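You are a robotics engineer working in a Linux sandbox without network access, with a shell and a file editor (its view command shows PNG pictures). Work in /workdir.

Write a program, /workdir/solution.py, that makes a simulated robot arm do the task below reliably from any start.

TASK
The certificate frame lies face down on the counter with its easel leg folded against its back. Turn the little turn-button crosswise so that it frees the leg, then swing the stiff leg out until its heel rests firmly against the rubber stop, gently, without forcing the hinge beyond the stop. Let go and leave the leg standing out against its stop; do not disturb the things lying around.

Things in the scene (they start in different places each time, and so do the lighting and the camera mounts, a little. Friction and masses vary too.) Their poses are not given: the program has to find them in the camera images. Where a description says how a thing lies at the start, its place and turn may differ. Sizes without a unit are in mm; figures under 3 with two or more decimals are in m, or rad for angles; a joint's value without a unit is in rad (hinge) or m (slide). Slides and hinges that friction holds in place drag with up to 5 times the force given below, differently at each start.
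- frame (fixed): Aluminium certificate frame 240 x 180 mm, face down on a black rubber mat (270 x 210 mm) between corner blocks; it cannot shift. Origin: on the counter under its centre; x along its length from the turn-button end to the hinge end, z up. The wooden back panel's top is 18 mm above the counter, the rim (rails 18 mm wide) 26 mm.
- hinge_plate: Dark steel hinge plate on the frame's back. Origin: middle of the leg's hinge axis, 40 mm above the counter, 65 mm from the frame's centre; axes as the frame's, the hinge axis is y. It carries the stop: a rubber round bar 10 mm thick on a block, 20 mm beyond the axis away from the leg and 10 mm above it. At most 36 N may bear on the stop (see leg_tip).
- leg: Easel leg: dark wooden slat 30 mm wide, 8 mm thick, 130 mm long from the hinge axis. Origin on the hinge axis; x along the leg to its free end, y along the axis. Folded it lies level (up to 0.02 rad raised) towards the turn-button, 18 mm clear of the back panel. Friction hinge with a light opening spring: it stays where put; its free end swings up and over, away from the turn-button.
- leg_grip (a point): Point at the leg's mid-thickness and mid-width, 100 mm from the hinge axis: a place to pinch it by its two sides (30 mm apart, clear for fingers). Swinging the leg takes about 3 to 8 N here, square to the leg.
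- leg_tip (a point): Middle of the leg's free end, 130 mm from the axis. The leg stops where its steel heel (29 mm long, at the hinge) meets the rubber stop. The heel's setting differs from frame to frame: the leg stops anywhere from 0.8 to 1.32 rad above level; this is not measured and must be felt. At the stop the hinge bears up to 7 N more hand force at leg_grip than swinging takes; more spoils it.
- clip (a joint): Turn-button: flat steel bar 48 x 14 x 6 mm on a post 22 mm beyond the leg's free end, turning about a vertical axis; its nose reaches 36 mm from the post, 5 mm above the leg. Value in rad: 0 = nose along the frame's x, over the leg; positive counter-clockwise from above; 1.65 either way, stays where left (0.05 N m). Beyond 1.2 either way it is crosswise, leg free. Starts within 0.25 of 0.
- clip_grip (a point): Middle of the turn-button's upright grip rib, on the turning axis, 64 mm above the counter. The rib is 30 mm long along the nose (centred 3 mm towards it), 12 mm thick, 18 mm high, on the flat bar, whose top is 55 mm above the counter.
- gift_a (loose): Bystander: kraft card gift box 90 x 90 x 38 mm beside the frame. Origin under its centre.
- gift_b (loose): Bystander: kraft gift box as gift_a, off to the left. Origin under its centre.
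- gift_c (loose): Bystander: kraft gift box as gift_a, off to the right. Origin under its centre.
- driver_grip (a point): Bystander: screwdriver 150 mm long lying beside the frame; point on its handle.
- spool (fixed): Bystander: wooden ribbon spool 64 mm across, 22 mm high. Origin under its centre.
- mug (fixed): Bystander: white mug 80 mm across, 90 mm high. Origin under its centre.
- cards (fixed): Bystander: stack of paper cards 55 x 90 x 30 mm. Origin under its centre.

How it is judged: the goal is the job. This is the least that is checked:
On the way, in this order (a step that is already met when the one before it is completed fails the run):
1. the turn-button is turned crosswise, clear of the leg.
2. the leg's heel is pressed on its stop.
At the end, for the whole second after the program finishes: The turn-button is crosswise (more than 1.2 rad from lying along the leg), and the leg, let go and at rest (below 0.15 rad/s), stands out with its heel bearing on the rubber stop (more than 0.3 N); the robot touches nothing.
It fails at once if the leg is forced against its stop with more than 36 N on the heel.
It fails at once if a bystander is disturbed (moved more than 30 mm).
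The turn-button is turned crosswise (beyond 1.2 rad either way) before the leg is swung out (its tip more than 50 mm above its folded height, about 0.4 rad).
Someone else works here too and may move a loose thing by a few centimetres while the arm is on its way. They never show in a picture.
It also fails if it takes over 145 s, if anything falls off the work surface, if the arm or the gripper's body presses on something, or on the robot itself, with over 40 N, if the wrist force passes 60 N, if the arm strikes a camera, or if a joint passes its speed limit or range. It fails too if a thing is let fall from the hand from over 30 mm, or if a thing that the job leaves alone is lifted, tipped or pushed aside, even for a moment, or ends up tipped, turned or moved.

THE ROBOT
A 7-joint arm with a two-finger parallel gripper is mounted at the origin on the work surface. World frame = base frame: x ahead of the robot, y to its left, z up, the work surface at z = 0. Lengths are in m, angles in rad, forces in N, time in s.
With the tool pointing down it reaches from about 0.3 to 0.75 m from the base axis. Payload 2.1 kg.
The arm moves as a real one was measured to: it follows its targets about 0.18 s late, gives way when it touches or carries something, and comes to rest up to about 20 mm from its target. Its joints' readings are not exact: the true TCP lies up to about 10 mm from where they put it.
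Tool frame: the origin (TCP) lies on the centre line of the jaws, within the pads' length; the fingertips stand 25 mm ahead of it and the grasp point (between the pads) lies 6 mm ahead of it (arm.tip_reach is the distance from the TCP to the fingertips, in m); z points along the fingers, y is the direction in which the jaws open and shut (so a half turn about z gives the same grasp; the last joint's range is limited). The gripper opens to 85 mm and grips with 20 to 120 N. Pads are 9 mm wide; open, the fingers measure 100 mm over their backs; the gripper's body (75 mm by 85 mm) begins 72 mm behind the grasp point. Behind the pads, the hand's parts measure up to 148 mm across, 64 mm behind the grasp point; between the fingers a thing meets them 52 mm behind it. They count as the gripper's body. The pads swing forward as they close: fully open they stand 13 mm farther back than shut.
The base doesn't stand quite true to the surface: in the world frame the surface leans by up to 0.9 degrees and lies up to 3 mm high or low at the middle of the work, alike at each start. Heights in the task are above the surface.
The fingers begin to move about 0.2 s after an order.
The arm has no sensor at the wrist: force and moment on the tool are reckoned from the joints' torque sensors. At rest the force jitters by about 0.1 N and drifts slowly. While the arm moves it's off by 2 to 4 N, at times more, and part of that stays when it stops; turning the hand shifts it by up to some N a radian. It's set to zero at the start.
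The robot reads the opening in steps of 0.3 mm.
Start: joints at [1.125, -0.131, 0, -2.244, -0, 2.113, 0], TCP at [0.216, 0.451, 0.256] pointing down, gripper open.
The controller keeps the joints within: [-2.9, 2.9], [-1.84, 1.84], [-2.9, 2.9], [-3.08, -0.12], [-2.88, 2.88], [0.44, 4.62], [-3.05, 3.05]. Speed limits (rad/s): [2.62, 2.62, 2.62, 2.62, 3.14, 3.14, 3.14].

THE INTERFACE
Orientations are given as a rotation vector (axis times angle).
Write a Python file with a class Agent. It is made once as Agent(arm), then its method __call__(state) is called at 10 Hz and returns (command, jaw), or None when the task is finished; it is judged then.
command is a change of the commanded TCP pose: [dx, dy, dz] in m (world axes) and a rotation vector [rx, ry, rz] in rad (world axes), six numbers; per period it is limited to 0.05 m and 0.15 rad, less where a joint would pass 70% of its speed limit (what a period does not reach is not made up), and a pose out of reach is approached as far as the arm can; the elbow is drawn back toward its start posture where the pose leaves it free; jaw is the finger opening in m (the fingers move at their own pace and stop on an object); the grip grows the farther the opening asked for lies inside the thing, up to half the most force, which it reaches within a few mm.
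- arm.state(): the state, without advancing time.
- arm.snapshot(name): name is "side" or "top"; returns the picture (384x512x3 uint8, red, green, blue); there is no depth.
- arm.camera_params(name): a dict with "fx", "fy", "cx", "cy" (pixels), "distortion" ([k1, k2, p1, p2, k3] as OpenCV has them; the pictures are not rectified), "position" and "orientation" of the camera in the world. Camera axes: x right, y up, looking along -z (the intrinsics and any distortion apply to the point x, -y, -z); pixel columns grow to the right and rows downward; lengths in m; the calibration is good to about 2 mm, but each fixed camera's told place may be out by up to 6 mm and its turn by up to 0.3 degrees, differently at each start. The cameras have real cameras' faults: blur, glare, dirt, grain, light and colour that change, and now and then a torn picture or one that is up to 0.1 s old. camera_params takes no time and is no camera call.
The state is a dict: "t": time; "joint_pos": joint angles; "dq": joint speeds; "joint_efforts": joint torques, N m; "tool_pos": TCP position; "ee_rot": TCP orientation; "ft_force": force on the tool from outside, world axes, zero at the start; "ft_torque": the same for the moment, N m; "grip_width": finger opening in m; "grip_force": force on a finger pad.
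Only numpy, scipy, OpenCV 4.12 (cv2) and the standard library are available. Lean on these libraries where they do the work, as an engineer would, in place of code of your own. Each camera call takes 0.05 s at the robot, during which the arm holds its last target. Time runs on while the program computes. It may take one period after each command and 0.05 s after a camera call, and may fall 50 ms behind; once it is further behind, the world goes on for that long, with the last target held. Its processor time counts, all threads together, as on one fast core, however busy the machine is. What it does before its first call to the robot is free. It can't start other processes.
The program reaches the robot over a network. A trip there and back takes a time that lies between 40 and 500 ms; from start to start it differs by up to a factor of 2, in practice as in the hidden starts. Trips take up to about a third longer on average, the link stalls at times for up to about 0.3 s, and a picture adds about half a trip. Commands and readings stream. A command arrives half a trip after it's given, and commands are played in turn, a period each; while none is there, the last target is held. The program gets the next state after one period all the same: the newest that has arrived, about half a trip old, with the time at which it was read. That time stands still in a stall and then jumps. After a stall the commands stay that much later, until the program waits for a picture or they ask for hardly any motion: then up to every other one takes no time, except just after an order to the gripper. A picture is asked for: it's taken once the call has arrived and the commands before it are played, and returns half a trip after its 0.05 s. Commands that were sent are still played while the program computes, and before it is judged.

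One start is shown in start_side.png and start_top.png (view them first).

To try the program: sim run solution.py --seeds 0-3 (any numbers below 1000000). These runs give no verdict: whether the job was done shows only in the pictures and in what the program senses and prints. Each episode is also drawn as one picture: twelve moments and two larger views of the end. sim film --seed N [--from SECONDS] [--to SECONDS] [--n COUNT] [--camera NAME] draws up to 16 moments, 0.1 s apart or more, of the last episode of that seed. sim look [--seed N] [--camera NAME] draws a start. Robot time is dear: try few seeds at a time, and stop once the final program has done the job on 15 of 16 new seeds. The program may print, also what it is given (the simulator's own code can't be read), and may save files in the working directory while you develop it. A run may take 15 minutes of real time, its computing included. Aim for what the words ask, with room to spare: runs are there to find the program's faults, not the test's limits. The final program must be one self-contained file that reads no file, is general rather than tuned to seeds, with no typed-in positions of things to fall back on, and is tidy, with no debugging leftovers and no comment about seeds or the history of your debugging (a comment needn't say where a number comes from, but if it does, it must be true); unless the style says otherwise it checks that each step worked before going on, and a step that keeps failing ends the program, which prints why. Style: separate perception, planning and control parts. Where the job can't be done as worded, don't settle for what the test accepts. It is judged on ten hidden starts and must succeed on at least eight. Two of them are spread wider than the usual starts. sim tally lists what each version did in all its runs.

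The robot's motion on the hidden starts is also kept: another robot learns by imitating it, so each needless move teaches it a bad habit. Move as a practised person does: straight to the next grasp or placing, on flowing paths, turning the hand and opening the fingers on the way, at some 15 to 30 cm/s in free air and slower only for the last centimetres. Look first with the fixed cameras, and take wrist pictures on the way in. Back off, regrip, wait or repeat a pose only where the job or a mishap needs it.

View /workdir/start_side.png

View /workdir/start_top.png

```bash
cd /workdir; ls -la; sim --help; sim run --help; sim look --help; sim film --help; nproc; python3 -c "import scipy,cv2,numpy;print(scipy.__version__,cv2.__version__,numpy.__version__)"; pip list 2>/dev/null
```

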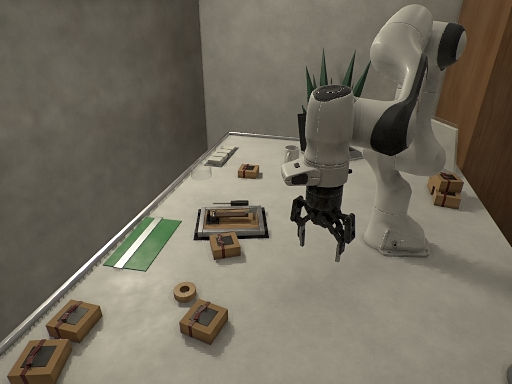

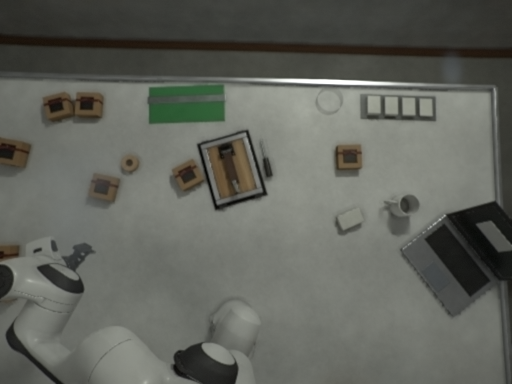

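```text
total 428
drwxr-xr-x  3 agent agent   4096 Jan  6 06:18 .
drwxr-xr-x 23 root  root    4096 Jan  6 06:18 ..
drwxr-xr-x  2 agent agent   4096 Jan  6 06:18 pics
-rw-r--r--  1 agent agent 234952 Jan  1  1970 start_side.png
-rw-r--r--  1 agent agent 184417 Jan  1  1970 start_top.png
usage: sim [-h] {run,look,film,tally} ...

positional arguments:
  {run,look,film,tally}

options:
  -h, --help            show this help message and exit
usage: sim run [-h] [--seeds SEEDS] [--film] program

positional arguments:
  program

options:
  -h, --help     show this help message and exit
  --seeds SEEDS
  --film
usage: sim look [-h] [--seed SEED] [--camera CAMERA]

options:
  -h, --help       show this help message and exit
  --seed SEED
  --camera CAMERA
usage: sim film [-h] [--seed SEED] [--from START] [--to STOP] [--n N]
                [--camera CAMERA]

options:
  -h, --help       show this help message and exit
  --seed SEED
  --from START
  --to STOP
  --n N
  --camera CAMERA
4
1.16.1 4.12.0 2.3.5
```

```bash
cd /workdir; ls pics; python3 -c "
import cv2
a=cv2.imread('start_top.png')[115:225,170:300];b=cv2.imread('start_side.png')[175:265,170:300]
import numpy as np
cv2.imwrite('z.png',np.vstack([cv2.resize(x,None,fx=7,fy=7,interpolation=cv2.INTER_CUBIC) for x in (a,b)]))"
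cat > probe.py <<'E'
import numpy as np, cv2, pickle, time
class Agent:
    def __init__(s, arm):
        s.arm=arm
        print([a for a in dir(arm) if not a.startswith('_')], arm.tip_reach)
    def __call__(s, st):
        d={'st':st}
        for n in ('top','side'):
            d[n+'_p']=s.arm.camera_params(n)
            d[n]=[s.arm.snapshot(n) for _ in range(3)]
            print(d[n+'_p'], s.arm.state()['t'])
        print(st)
        pickle.dump(d,open('data/%d.pkl'%(time.time()*1000),'wb'))
        return None
E
mkdir -p data; time sim run probe.py --seeds 0-1; ls data pics
```

View /workdir/z.png

```text
seed 0: ran (4.78 s)
  peaks (forces smoothed over 0.04 s; joint_speed as a share of its limit): {'wrist_N': 0.04, 'joint_speed': 0.0}
  printed:
    ['Unreachable', 'camera_params', 'snapshot', 'state', 'tip_reach'] 0.025
    {'fx': 338.336, 'fy': 338.336, 'cx': 255.5, 'cy': 191.5, 'distortion': array([-0.05,  0.06,  0.  ,  0.  ,  0.  ]), 'position': array([ 0.31054956, -0.07955219,  1.28546139]), 'orientation': array([ 0.1083709 , -0.10228482, -1.55739373])} 1.5917
    {'fx': 345.69066666666663, 'fy': 345.25333333333333, 'cx': 259.22266666666667, 'cy': 191.72933333333333, 'distortion': array([-0.0562 ,  0.06441,  0.0006 ,  0.00081, -0.02084]), 'position': array([0.17404071, 1.08159145, 0.7337199 ]), 'orientation': array([ 0.20643372, -1.48103915, -2.52836757])} 3.3083
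    {'t': 0.0, 'joint_pos': array([ 1.12496931e+00, -1.25313214e-01,  5.89402851e-05, -2.24343915e+00,
           -1.50301854e-07,  2.11245067e+00,  5.80827578e-05]), 'dq': array([-5.71582962e-04, -4.24272691e-05, -4.05399534e-04, -3.73089822e-04,
            2.09974454e-04,  9.59091202e-04,  2.73736367e-04]), 'joint_efforts': array([  0.22535509, -27.77845034,   0.19620463,  23.55575929,
             0.68114975,   2.52077026,   0.08715813]), 'tool_pos': array([0.21542212, 0.45081691, 0.25352359]), 'ee_rot': array([ 2.65500203,  1.6737572 , -0.00752739]), 'ft_force': array([0., 0., 0.]), 'ft_torque': array([-0.00194126, -0.00125568, -0.00291996]), 'grip_force': 0.0, 'grip_width': 0.08532000000000001}
seed 1: ran (4.44 s)
  peaks (forces smoothed over 0.04 s; joint_speed as a share of its limit): {'wrist_N': 0.04, 'joint_speed': 0.0}
  printed:
    ['Unreachable', 'camera_params', 'snapshot', 'state', 'tip_reach'] 0.025
    {'fx': 338.336, 'fy': 338.336, 'cx': 255.5, 'cy': 191.5, 'distortion': array([-0.05,  0.06,  0.  ,  0.  ,  0.  ]), 'position': array([ 0.3101375 , -0.05881752,  1.26740967]), 'orientation': array([ 0.09244914, -0.12400434, -1.55262773])} 1.425
    {'fx': 345.69066666666663, 'fy': 345.25333333333333, 'cx': 259.22266666666667, 'cy': 191.72933333333333, 'distortion': array([-0.0562 ,  0.06441,  0.0006 ,  0.00081, -0.02084]), 'position': array([0.1905704 , 1.07903951, 0.72974256]), 'orientation': array([ 0.18721127, -1.50170015, -2.54201117])} 2.9917
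    {'t': 0.0, 'joint_pos': array([ 1.12500658e+00, -1.25279057e-01,  6.96196065e-06, -2.24347625e+00,
            1.03784198e-05,  2.11254925e+00, -1.55869505e-05]), 'dq': array([-0.00048342,  0.00018147,  0.00074481,  0.00014846,  0.00028565,
            0.00050148,  0.00044646]), 'joint_efforts': array([  0.23226515, -27.72703297,   0.22092284,  23.61696593,
             0.7269517 ,   2.54051814,   0.08635307]), 'tool_pos': array([0.21543032, 0.45082332, 0.25349808]), 'ee_rot': array([ 2.65498054,  1.67384371, -0.00750436]), 'ft_force': array([0., 0., 0.]), 'ft_torque': array([ 0.00288144, -0.00659261,  0.00195049]), 'grip_force': 0.0, 'grip_width': 0.08532000000000001}
2 run
data:
1799216352940.pkl
1799216353476.pkl

pics:

real	0m13.414s
user	0m0.048s
sys	0m0.067s
```

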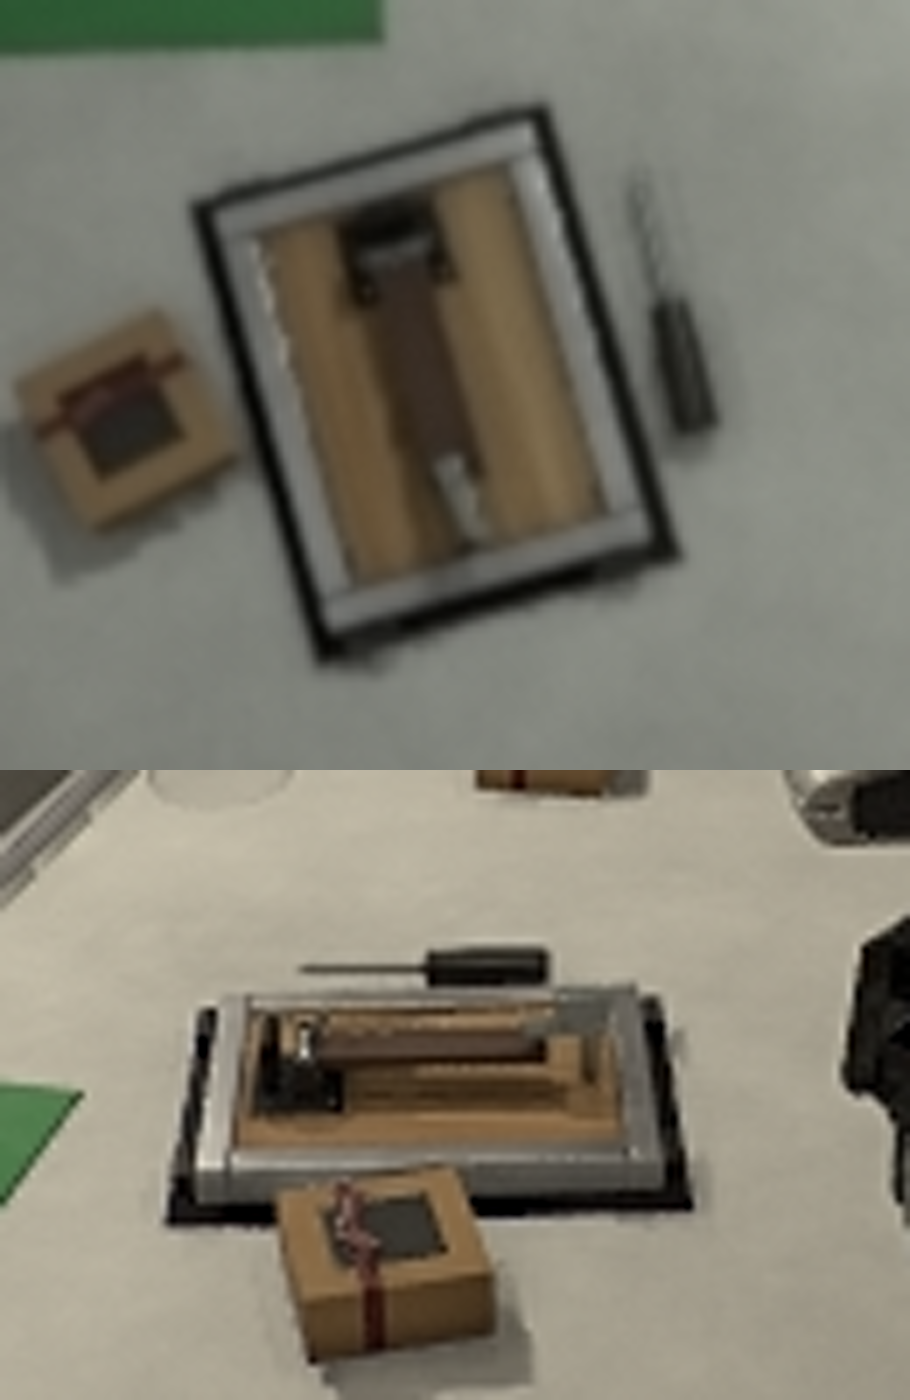

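```bash
cd /workdir; sim look --seed 2; sim look --seed 3 --camera top; sim look --seed 3 --camera wrist; ls -la . pics; sim tally
```

```text
picture: /workdir/pics/look_1.png
picture: /workdir/pics/look_2.png
.:
total 1232
drwxr-xr-x  4 agent agent   4096 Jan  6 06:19 .
drwxr-xr-x 23 root  root    4096 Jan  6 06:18 ..
drwxr-xr-x  2 agent agent   4096 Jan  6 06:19 data
drwxr-xr-x  2 agent agent   4096 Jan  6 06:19 pics
-rw-r--r--  1 agent agent    504 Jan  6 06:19 probe.py
-rw-r--r--  1 agent agent 234952 Jan  1  1970 start_side.png
-rw-r--r--  1 agent agent 184417 Jan  1  1970 start_top.png
-rw-r--r--  1 agent agent 813335 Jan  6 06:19 z.png

pics:
total 436
drwxr-xr-x 2 agent agent   4096 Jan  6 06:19 .
drwxr-xr-x 4 agent agent   4096 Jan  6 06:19 ..
-rw-r--r-- 1 agent agent 242109 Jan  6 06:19 look_1.png
-rw-r--r-- 1 agent agent 190505 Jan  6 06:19 look_2.png
version 1, probe.py: 2 runs, on seeds 0-1; peak wrist force 0 N, highest fall 0 mm, largest shift of a thing to be left alone 0 mm
The program as it stands hasn't run.
refused: cameras: side, top
```

```bash
cd /workdir; mkdir -p looks; for s in $(seq 0 39); do for c in top side; do f=$(sim look --seed $s --camera $c | awk '{print $2}'); mv $f looks/${c}_$s.png; done; done; python3 -c "
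import cv2,numpy as np
im=[cv2.imread(f'looks/top_{s}.png') for s in range(40)];print(im[0].shape)
cv2.imwrite('z.png',np.vstack([np.hstack([x[60:280,110:370] for x in im[i*7:i*7+7]]) for i in range(5)]))
im=[cv2.imread(f'looks/side_{s}.png') for s in range(40)]
cv2.imwrite('z2.png',np.vstack([np.hstack([x[140:300,120:380] for x in im[i*7:i*7+7]]) for i in range(5)]))
"
```

View /workdir/z.png

View /workdir/z2.png

```text
(384, 512, 3)
```

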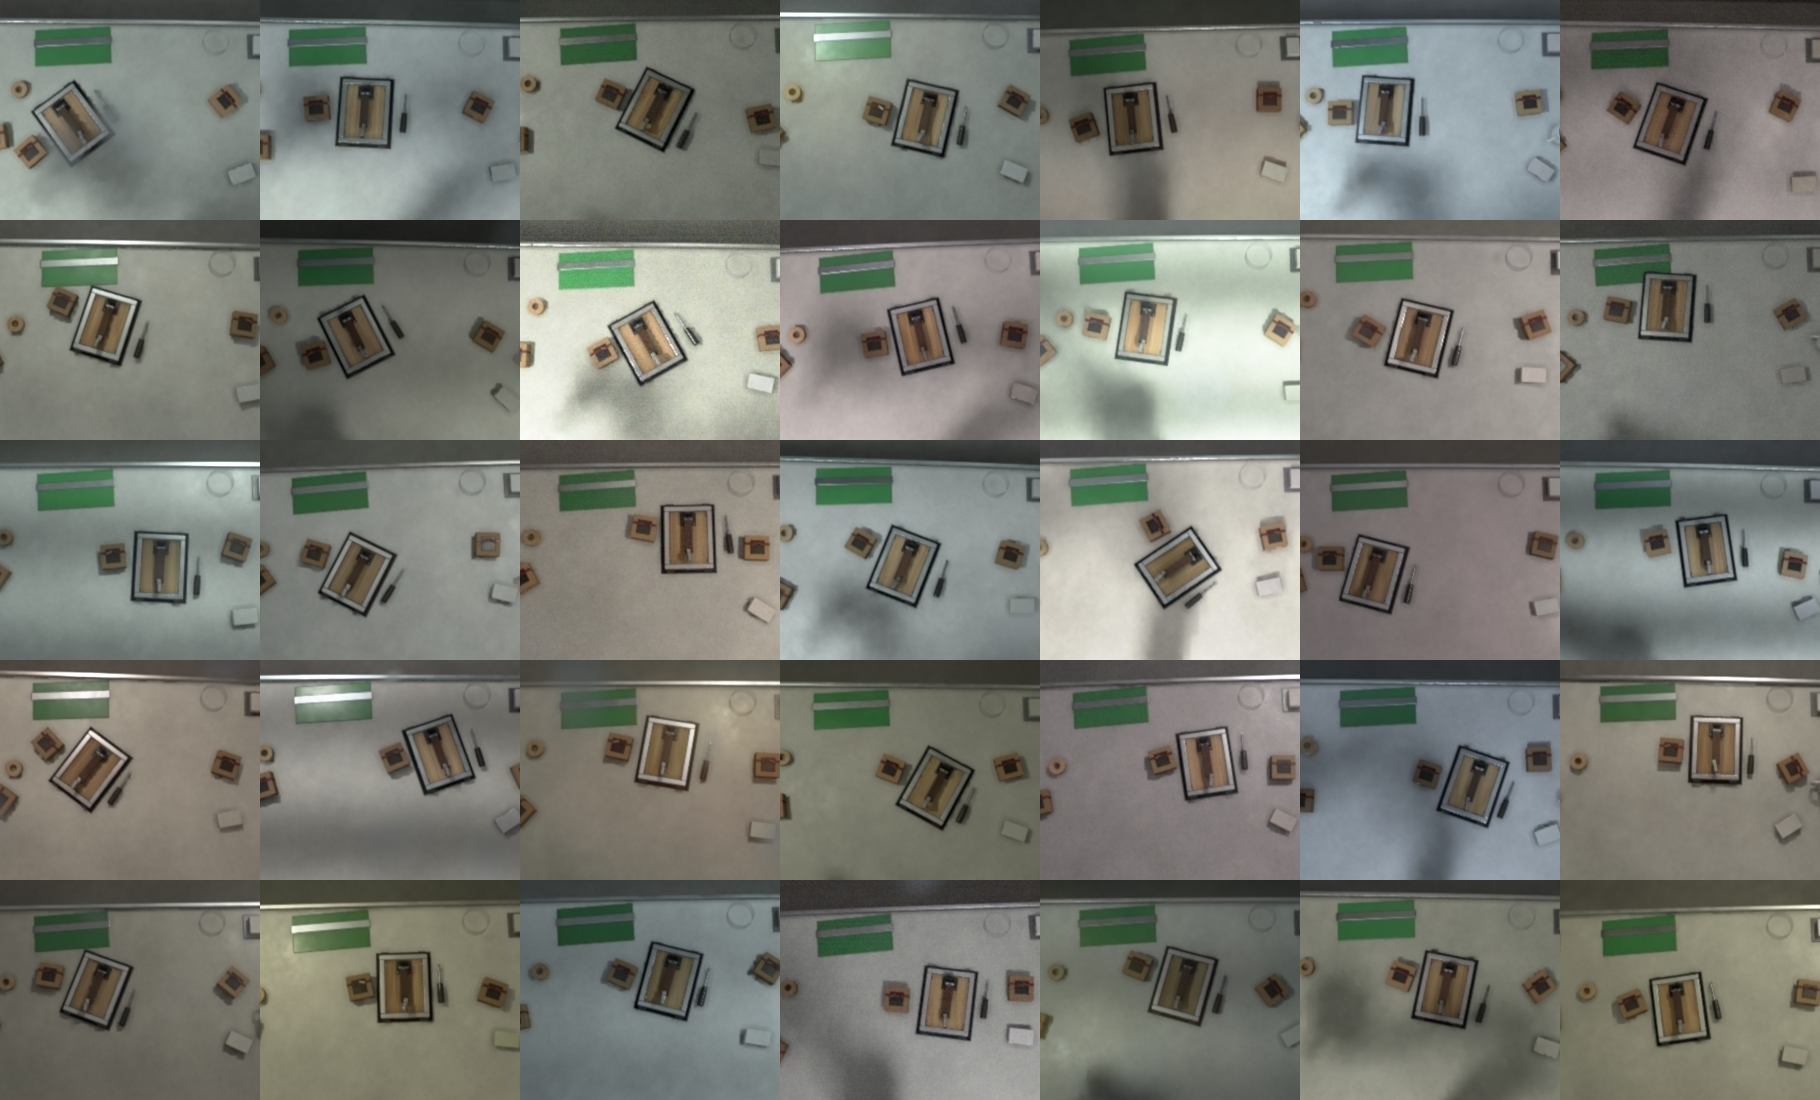

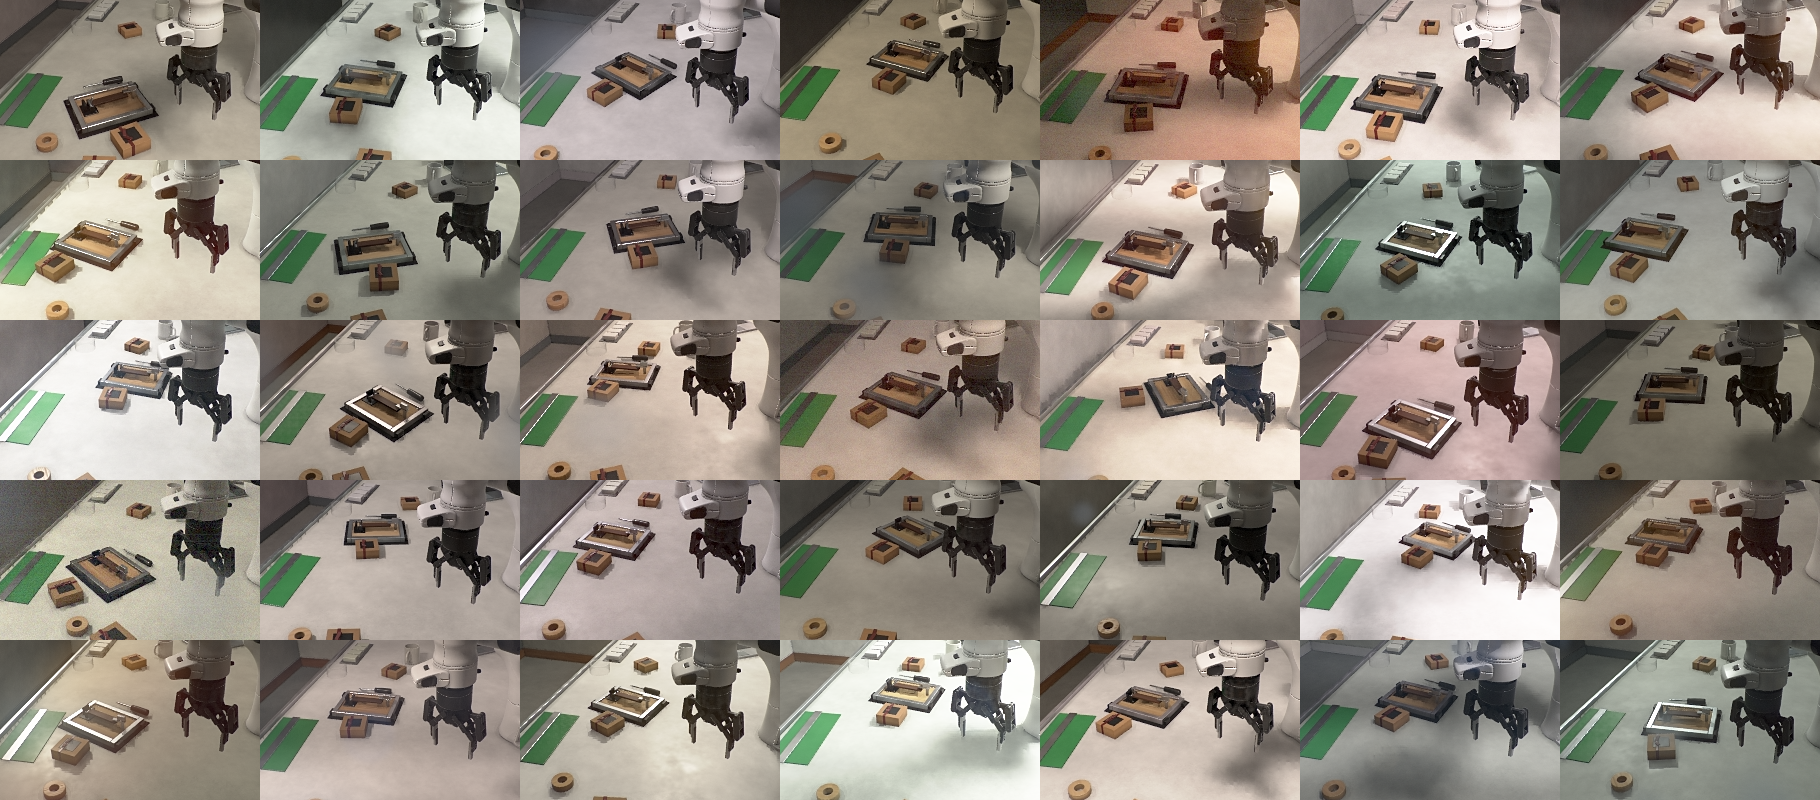

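```bash
cd /workdir; cat > perc.py <<'E'
import cv2
import numpy as np
from scipy.optimize import least_squares
from scipy.spatial.transform import Rotation
from scipy.special import expit

cv2.setNumThreads(1)

# ---------------------------------------------------------------------------
# Perception
# ---------------------------------------------------------------------------

# Boxes (x0, x1, y0, y1, z0, z1) in the frame's axes, in mm, in drawing order.
MAT = (-135, 135, -105, 105, 0, 2)
BODY = (-120, 120, -90, 90, 2, 26)
RAILS = [(-120, 120, -90, -72, 26, 26), (-120, 120, 72, 90, 26, 26),
         (-120, -102, -72, 72, 26, 26), (102, 120, -72, 72, 26, 26)]
OPENING = (-102, 102, -72, 72, 26, 26)
PANEL = (-102, 102, -72, 72, 18, 18)
FITTINGS = [(45, 95, -26, 26, 18, 22), (80, 92, -20, 20, 22, 55),
            (-65, 60, -15, 15, 36, 44), (-99, -51, -7, 7, 49, 55),
            (-99, -69, -6, 6, 55, 73)]


def about_z(angle):
    return Rotation.from_rotvec([0.0, 0.0, angle])


class Camera:
    """Pinhole camera with lens distortion, from arm.camera_params."""

    def __init__(self, params):
        self.matrix = np.array([[params["fx"], 0, params["cx"]],
                                [0, params["fy"], params["cy"]], [0, 0, 1.0]])
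        self.distortion = np.asarray(params["distortion"], float)
        self.position = np.asarray(params["position"], float)
        to_world = Rotation.from_rotvec(params["orientation"]).as_matrix()
        self.from_world = np.diag([1.0, -1.0, -1.0]) @ to_world.T

    def project(self, points):
        local = (np.reshape(points, (-1, 3)) - self.position) @ self.from_world.T
        zero = np.zeros(3)
        return cv2.projectPoints(local, zero, zero, self.matrix, self.distortion)[0][:, 0]

    def plan_view(self, image, corner, step, shape, height):
        """The image on a level plane: rows along world x, columns along world y."""
        grid = np.array([[0, step, corner[0]], [step, 0, corner[1]], [0, 0, height]])
        grid[:, 2] -= self.position
        maps = cv2.initUndistortRectifyMap(self.matrix, self.distortion,
                                           np.linalg.inv(self.from_world @ grid),
                                           np.eye(3), shape[::-1], cv2.CV_32FC1)
        return cv2.remap(image, *maps, cv2.INTER_LINEAR, borderMode=cv2.BORDER_REPLICATE)


def box_corners(box, pose):
    """World corners of a model box for the frame pose (x, y, yaw)."""
    local = np.array([[x, y, z] for x in box[:2] for y in box[2:4] for z in box[4:]]) / 1000
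    c, s = np.cos(pose[2]), np.sin(pose[2])
    return local @ np.array([[c, s, 0], [-s, c, 0], [0, 0, 1]]) + [pose[0], pose[1], 0]


def search_frame(image, camera):
    """Coarse frame pose and match score, by template matching on brightness and warmth."""
    corner, step, shape, half = (0.15, -0.6), 0.005, (160, 240), 34
    view = camera.plan_view(image, corner, step, shape, 0.02)
    view = np.log(view.astype(np.float32) + 10)
    view = np.dstack([view.mean(2), 2 * (view[..., 0] - view[..., 2])])
    view -= cv2.GaussianBlur(view, (0, 0), 12)
    u, v = np.mgrid[-half:half + 1, -half:half + 1] * step * 1000
    paint = [(MAT, (-1.2, 0)), (BODY, (0, 0)), (PANEL, (-0.3, 1.1)),
             (FITTINGS[0], (-1.3, 0)), (FITTINGS[2], (-0.9, 0.6)), (FITTINGS[3], (-0.2, 0))]
    best = (-1.0, None)
    for yaw in np.arange(-np.pi, np.pi, np.pi / 30):
        x, y = u * np.cos(yaw) + v * np.sin(yaw), v * np.cos(yaw) - u * np.sin(yaw)
        template = np.zeros(u.shape + (2,), np.float32)
        for box, value in paint:
            template[(x > box[0]) & (x < box[1]) & (y > box[2]) & (y < box[3])] = value
        template = cv2.GaussianBlur(template, (0, 0), 1.0)
        _, score, _, (col, row) = cv2.minMaxLoc(cv2.matchTemplate(view, template, cv2.TM_CCOEFF_NORMED))
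        if score > best[0]:
            best = (score, np.array([corner[0] + (row + half) * step, corner[1] + (col + half) * step, yaw]))
    return best[1], best[0]


class FrameFit:
    """Fits a drawing of the frame to one picture; the parts' colours are free."""

    def __init__(self, image, camera, guess, softness):
        self.camera, self.guess, self.softness = camera, np.array(guess), softness
        outline = camera.project(box_corners((-155, 155, -125, 125, 0, 40), guess))
        mask = np.zeros(image.shape[:2], np.uint8)
        cv2.fillConvexPoly(mask, cv2.convexHull(outline.round().astype(np.int32)), 1)
        rows, cols = np.nonzero(mask)
        self.pixels = np.array([cols, rows], np.float32)
        self.colours = cv2.GaussianBlur(image.astype(np.float32), (0, 0), 0.6)[rows, cols]
        self.colours /= self.colours.mean()
        self.weights = np.ones((len(rows), 1), np.float32)

    def coverage(self, box, pose):
        corners = self.camera.project(box_corners(box, pose)).astype(np.float32)
        hull = cv2.convexHull(corners)[:, 0]
        edges = np.roll(hull, -1, 0) - hull
        normals = edges[:, ::-1] * np.float32([-1, 1]) / np.linalg.norm(edges, axis=1, keepdims=True)
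        inside = normals @ self.pixels - (normals * hull).sum(1, keepdims=True)
        return expit(inside.min(0) / self.softness)

    def residuals(self, pose):
        mat, body, opening, panel = (self.coverage(b, pose) for b in (MAT, BODY, OPENING, PANEL))
        rails = [self.coverage(b, pose) for b in RAILS]
        free = 1 - body
        shading = (self.pixels - self.pixels.mean(1, keepdims=True)) / 50 * free * (1 - mat)
        layers = np.array([free * (1 - mat), *shading, free * mat, body, *rails, opening, opening * panel])
        for box in FITTINGS:
            cover = self.coverage(box, pose)
            layers = np.vstack([layers * (1 - cover), cover])
        basis = layers.T.astype(float)
        weighted = basis * self.weights
        paint = np.linalg.solve(weighted.T @ basis + 1e-3 * np.eye(len(layers)), weighted.T @ self.colours)
        self.model = basis @ paint
        return self.model - self.colours

    def solve(self):
        """The fitted pose and the share of the picture's contrast that it leaves unexplained."""
        pose = self.guess
        for _ in range(3):
            error = np.linalg.norm(self.residuals(pose), axis=1, keepdims=True)
            self.weights = 1 / (1 + (error / (2.5 * np.median(error))) ** 2)
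            root = np.sqrt(self.weights)
            origin = pose - 1
            pose = origin + least_squares(lambda p: (root * self.residuals(origin + p)).ravel(), np.ones(3),
                                          diff_step=2e-4, x_scale=[1, 1, 8], max_nfev=4, xtol=1e-4).x
        spread = np.abs(self.colours - self.colours.mean(0)).mean()
        return pose, np.abs(self.residuals(pose)).mean() / spread
E
cat > tp.py <<'E'
from perc import *
import pickle,glob,time
out=[]
def viz(f,img):
    m=img.copy(); c,r=f.pixels.astype(int); s=img[r,c].mean()
    m[r,c]=np.clip(f.model*s,0,255); cc,rc=int(c.mean()),int(r.mean())
    return cv2.resize(np.hstack([x[rc-50:rc+50,cc-55:cc+55] for x in (img,m)]),None,fx=4,fy=4,interpolation=cv2.INTER_CUBIC)
for fn in sorted(glob.glob('data/*.pkl')):
    d=pickle.load(open(fn,'rb'));row=[]
    for i in range(3):
        t=time.process_time()
        g,s=search_frame(d['top'][i],Camera(d['top_p']));t1=time.process_time()
        f=FrameFit(d['top'][i],Camera(d['top_p']),g,0.7);p,e=f.solve();t2=time.process_time()
        f2=FrameFit(d['side'][i],Camera(d['side_p']),p,0.5);p2,e2=f2.solve();t3=time.process_time()
        print(g.round(3),round(s,2),p.round(4),round(e,2),p2.round(4),round(e2,2),np.diff([t,t1,t2,t3]).round(2))
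    out.append(np.hstack([viz(f,d['top'][i]),viz(f2,d['side'][i])]))
cv2.imwrite('z.png',np.vstack(out)[...,::-1])
E
OMP_NUM_THREADS=1 python3 tp.py
```

View /workdir/z.png

```text
[0.515 0.21  0.628] 0.59 [0.5164 0.2088 0.6551] 0.43 [0.5123 0.2085 0.6589] 0.43 [1.21 0.37 0.33]
[0.515 0.21  0.628] 0.59 [0.5164 0.2088 0.6551] 0.43 [0.5123 0.2085 0.6588] 0.43 [1.24 0.54 0.41]
[0.515 0.21  0.628] 0.59 [0.5164 0.2088 0.6552] 0.43 [0.5123 0.2085 0.6588] 0.42 [1.25 0.45 0.32]
[0.56 0.07 0.  ] 0.68 [ 0.5601  0.0729 -0.0307] 0.29 [ 0.5632  0.0638 -0.0304] 0.47 [0.97 0.31 0.32]
[0.56 0.07 0.  ] 0.68 [ 0.5601  0.0729 -0.0307] 0.29 [ 0.5632  0.0639 -0.0303] 0.47 [0.97 0.29 0.33]
[0.56 0.07 0.  ] 0.68 [ 0.5601  0.0729 -0.0307] 0.29 [ 0.5632  0.064  -0.03  ] 0.48 [0.95 0.28 0.32]
```

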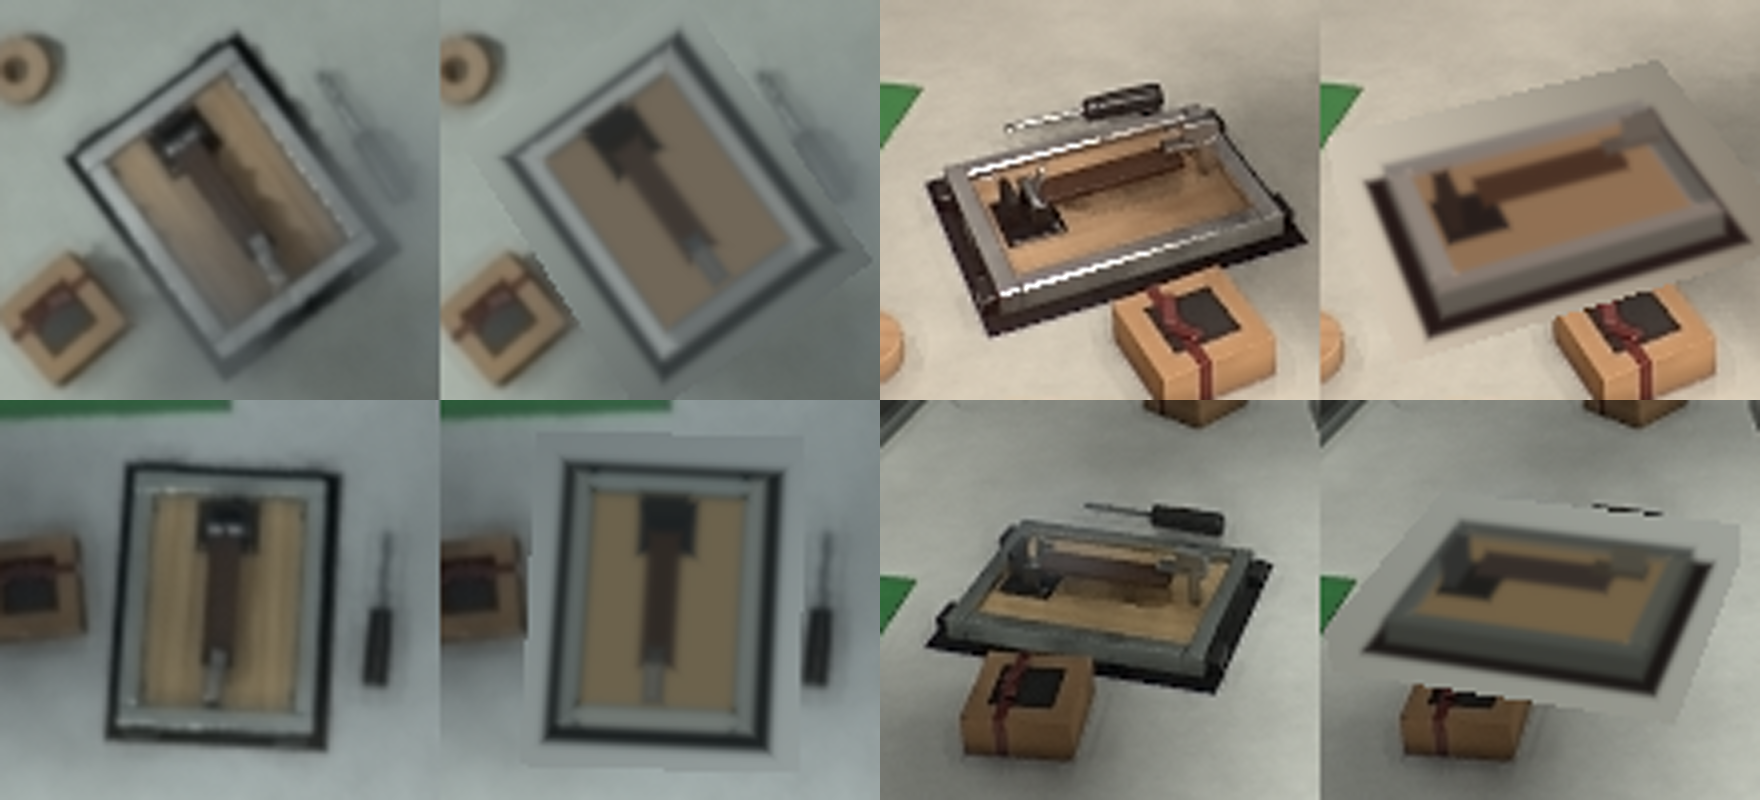

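```bash
cd /workdir; cat > kin.py <<'E'
import numpy as np
from scipy.spatial.transform import Rotation as R
from scipy.optimize import least_squares
A=[0,0,0,.0825,-.0825,0,.088];D=[.333,0,.316,0,.384,0,0];AL=np.array([0,-1,1,1,-1,1,1])*np.pi/2
def fk(q,L=0.0,al=False):
    T=np.eye(4);o=[]
    for a,d,l,t in zip(A,D,AL,q):
        c,s,cl,sl=np.cos(t),np.sin(t),np.cos(l),np.sin(l)
        T=T@np.array([[c,-s,0,a],[s*cl,c*cl,-sl,-sl*d],[s*sl,c*sl,cl,cl*d],[0,0,0,1]]);o.append(T)
    T=T.copy();T[:3,3]+=T[:3,2]*(.107+L)
    return (T,o) if al else T
def jac(q,L):
    T,o=fk(q,L,True)
    return np.array([np.r_[np.cross(t[:3,2],T[:3,3]-t[:3,3]),t[:3,2]] for t in o]).T
if __name__=='__main__':
    q0=np.array([1.12496931,-1.25313214e-01,0,-2.24343915,0,2.11245067,0])
    T=fk(q0);print(T[:3,3],R.from_matrix(T[:3,:3]).as_rotvec());L=T[2,3]-0.25352;print(L)
    for cx,cy,yaw in[(.5,0,0),(.56,0,0),(.62,0,0),(.62,.2,.3),(.55,.2,-.9),(.55,0,.9),(.45,0,0)]:
      for th,tilt in[(0,-.6),(0,-.3),(1.32,0),(1.32,.2),(1.32,.4),(1.32,.6),(1.32,.8)]:
        Z=R.from_rotvec([0,0,yaw]);g=np.array([cx,cy,0])+Z.apply([.065-.1*np.cos(th),0,.04+.1*np.sin(th)])
        Rt=Z*R.from_rotvec([0,tilt,0])*R.from_rotvec([np.pi,0,0]);p=g-Rt.apply([0,0,.008])
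        def f(q):
            T=fk(q,L);return np.r_[T[:3,3]-p,.3*(R.from_matrix(T[:3,:3])*Rt.inv()).as_rotvec(),.002*q[2]]
        s=least_squares(f,[0,.3,0,-2,0,2.3,0],bounds=([-2.9,-1.84,-2.9,-3.08,-2.88,.44,-3.05],[2.9,1.84,2.9,-.12,2.88,4.62,3.05]))
        print(cx,cy,yaw,th,tilt,s.x.round(2),np.abs(s.fun[:6]).max().round(4))
E
python3 kin.py
```

```text
[0.2158552  0.45165676 0.41994691] [ 2.65500799  1.67376013 -0.00753396]
0.1664269105833484
0.5 0 0 0 -0.6 [ 0.   0.3 -0.  -2.9 -0.   3.8  0. ] 0.0
0.5 0 0 0 -0.3 [-0.    0.13  0.   -2.76 -0.    3.2   0.  ] 0.0
0.5 0 0 1.32 0 [-0.    0.14  0.   -2.23 -0.    2.37  0.  ] 0.0
0.5 0 0 1.32 0.2 [ 0.    0.27 -0.   -2.    0.    2.07 -0.  ] 0.0
0.5 0 0 1.32 0.4 [ 0.    0.43 -0.   -1.75  0.    1.79 -0.  ] 0.0
0.5 0 0 1.32 0.6 [-0.    0.63  0.   -1.47 -0.    1.5   0.  ] 0.0
0.5 0 0 1.32 0.8 [-0.    0.88  0.   -1.1  -0.    1.18  0.  ] 0.0
0.56 0 0 0 -0.6 [-0.    0.35  0.   -2.72  0.    3.68 -0.  ] 0.0
0.56 0 0 0 -0.3 [-0.    0.24  0.   -2.57 -0.    3.11  0.  ] 0.0
0.56 0 0 1.32 0 [-0.    0.29  0.   -2.    0.    2.3   0.  ] 0.0
0.56 0 0 1.32 0.2 [-0.    0.44  0.   -1.75 -0.    1.99  0.  ] 0.0
0.56 0 0 1.32 0.4 [-0.    0.63  0.   -1.44 -0.    1.67  0.  ] 0.0
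0.56 0 0 1.32 0.6 [-0.    0.89  0.   -1.02 -0.    1.31  0.  ] 0.0
0.56 0 0 1.32 0.8 [-0.    1.22  0.   -0.47 -0.    0.93  0.  ] 0.0144
0.62 0 0 0 -0.6 [-0.    0.43  0.   -2.54  0.    3.57 -0.  ] 0.0
0.62 0 0 0 -0.3 [-0.    0.35  0.   -2.37 -0.    3.03  0.  ] 0.0
0.62 0 0 1.32 0 [-0.    0.46  0.   -1.75 -0.    2.21  0.  ] 0.0
0.62 0 0 1.32 0.2 [ 0.    0.63 -0.   -1.44  0.    1.87 -0.  ] 0.0
0.62 0 0 1.32 0.4 [-0.    0.89  0.   -0.98 -0.    1.48  0.  ] 0.0
0.62 0 0 1.32 0.6 [ 0.    1.19 -0.   -0.47  0.    1.11 -0.  ] 0.0177
0.62 0 0 1.32 0.8 [ 0.    1.21 -0.   -0.47  0.    1.02 -0.  ] 0.0485
0.62 0.2 0.3 0 -0.6 [ 0.32  0.47  0.   -2.44  0.04  3.51 -0.02] 0.0
0.62 0.2 0.3 0 -0.3 [ 0.31  0.42  0.   -2.26 -0.02  2.98  0.03] 0.0
0.62 0.2 0.3 1.32 0 [ 0.31  0.55  0.   -1.59 -0.    2.15  0.01] 0.0
0.62 0.2 0.3 1.32 0.2 [ 0.31  0.75  0.   -1.23  0.    1.78  0.01] 0.0
0.62 0.2 0.3 1.32 0.4 [ 0.31  1.18  0.   -0.47  0.    1.26  0.01] 0.0037
0.62 0.2 0.3 1.32 0.6 [ 0.31  1.19  0.01 -0.47  0.    1.16  0.01] 0.0329
0.62 0.2 0.3 1.32 0.8 [ 0.31  1.21  0.01 -0.47 -0.    1.07  0.01] 0.0625
0.55 0.2 -0.9 0 -0.6 [ 0.59  0.45 -0.   -2.12 -0.94  2.37  2.26] 0.0
0.55 0.2 -0.9 0 -0.3 [ 0.48  0.4  -0.   -2.16 -0.55  2.55  1.84] 0.0
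0.55 0.2 -0.9 1.32 0 [ 0.29  0.29 -0.   -2.01  0.    2.3   1.19] 0.0
0.55 0.2 -0.9 1.32 0.2 [ 0.22  0.35 -0.   -1.91  0.22  2.16  0.99] 0.0
0.55 0.2 -0.9 1.32 0.4 [ 0.15  0.44 -0.   -1.78  0.38  1.98  0.85] 0.0
0.55 0.2 -0.9 1.32 0.6 [ 0.08  0.55  0.   -1.64  0.5   1.79  0.77] 0.0
0.55 0.2 -0.9 1.32 0.8 [ 0.02  0.68  0.   -1.49  0.61  1.6   0.72] 0.0
0.55 0 0.9 0 -0.6 [-0.18  0.29  0.   -2.39  1.32  2.6  -2.28] 0.0
0.55 0 0.9 0 -0.3 [-0.08  0.27  0.   -2.4   0.71  2.75 -1.63] 0.0
0.55 0 0.9 1.32 0 [ 0.05  0.23  0.   -2.1  -0.    2.33 -0.85] 0.0
0.55 0 0.9 1.32 0.2 [ 0.11  0.32  0.   -1.94 -0.17  2.11 -0.69] 0.0
0.55 0 0.9 1.32 0.4 [ 0.17  0.45  0.   -1.75 -0.28  1.88 -0.6 ] 0.0
0.55 0 0.9 1.32 0.6 [ 0.22  0.6   0.   -1.54 -0.36  1.64 -0.56] 0.0
0.55 0 0.9 1.32 0.8 [ 0.27  0.78  0.   -1.3  -0.44  1.4  -0.55] 0.0
0.45 0 0 0 -0.6 [ 0.    0.27 -0.   -3.03 -0.    3.91  0.  ] 0.0
0.45 0 0 0 -0.3 [-0.    0.04  0.   -2.91  0.    3.26 -0.  ] 0.0
0.45 0 0 1.32 0 [-0.    0.    0.   -2.4  -0.    2.41  0.  ] 0.0
0.45 0 0 1.32 0.2 [-0.    0.14  0.   -2.19 -0.    2.13  0.  ] 0.0
0.45 0 0 1.32 0.4 [-0.    0.29  0.   -1.97 -0.    1.86  0.  ] 0.0
0.45 0 0 1.32 0.6 [ 0.    0.47 -0.   -1.73  0.    1.6  -0.  ] 0.0
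0.45 0 0 1.32 0.8 [ 0.    0.67 -0.   -1.46  0.    1.33 -0.  ] 0.0
```

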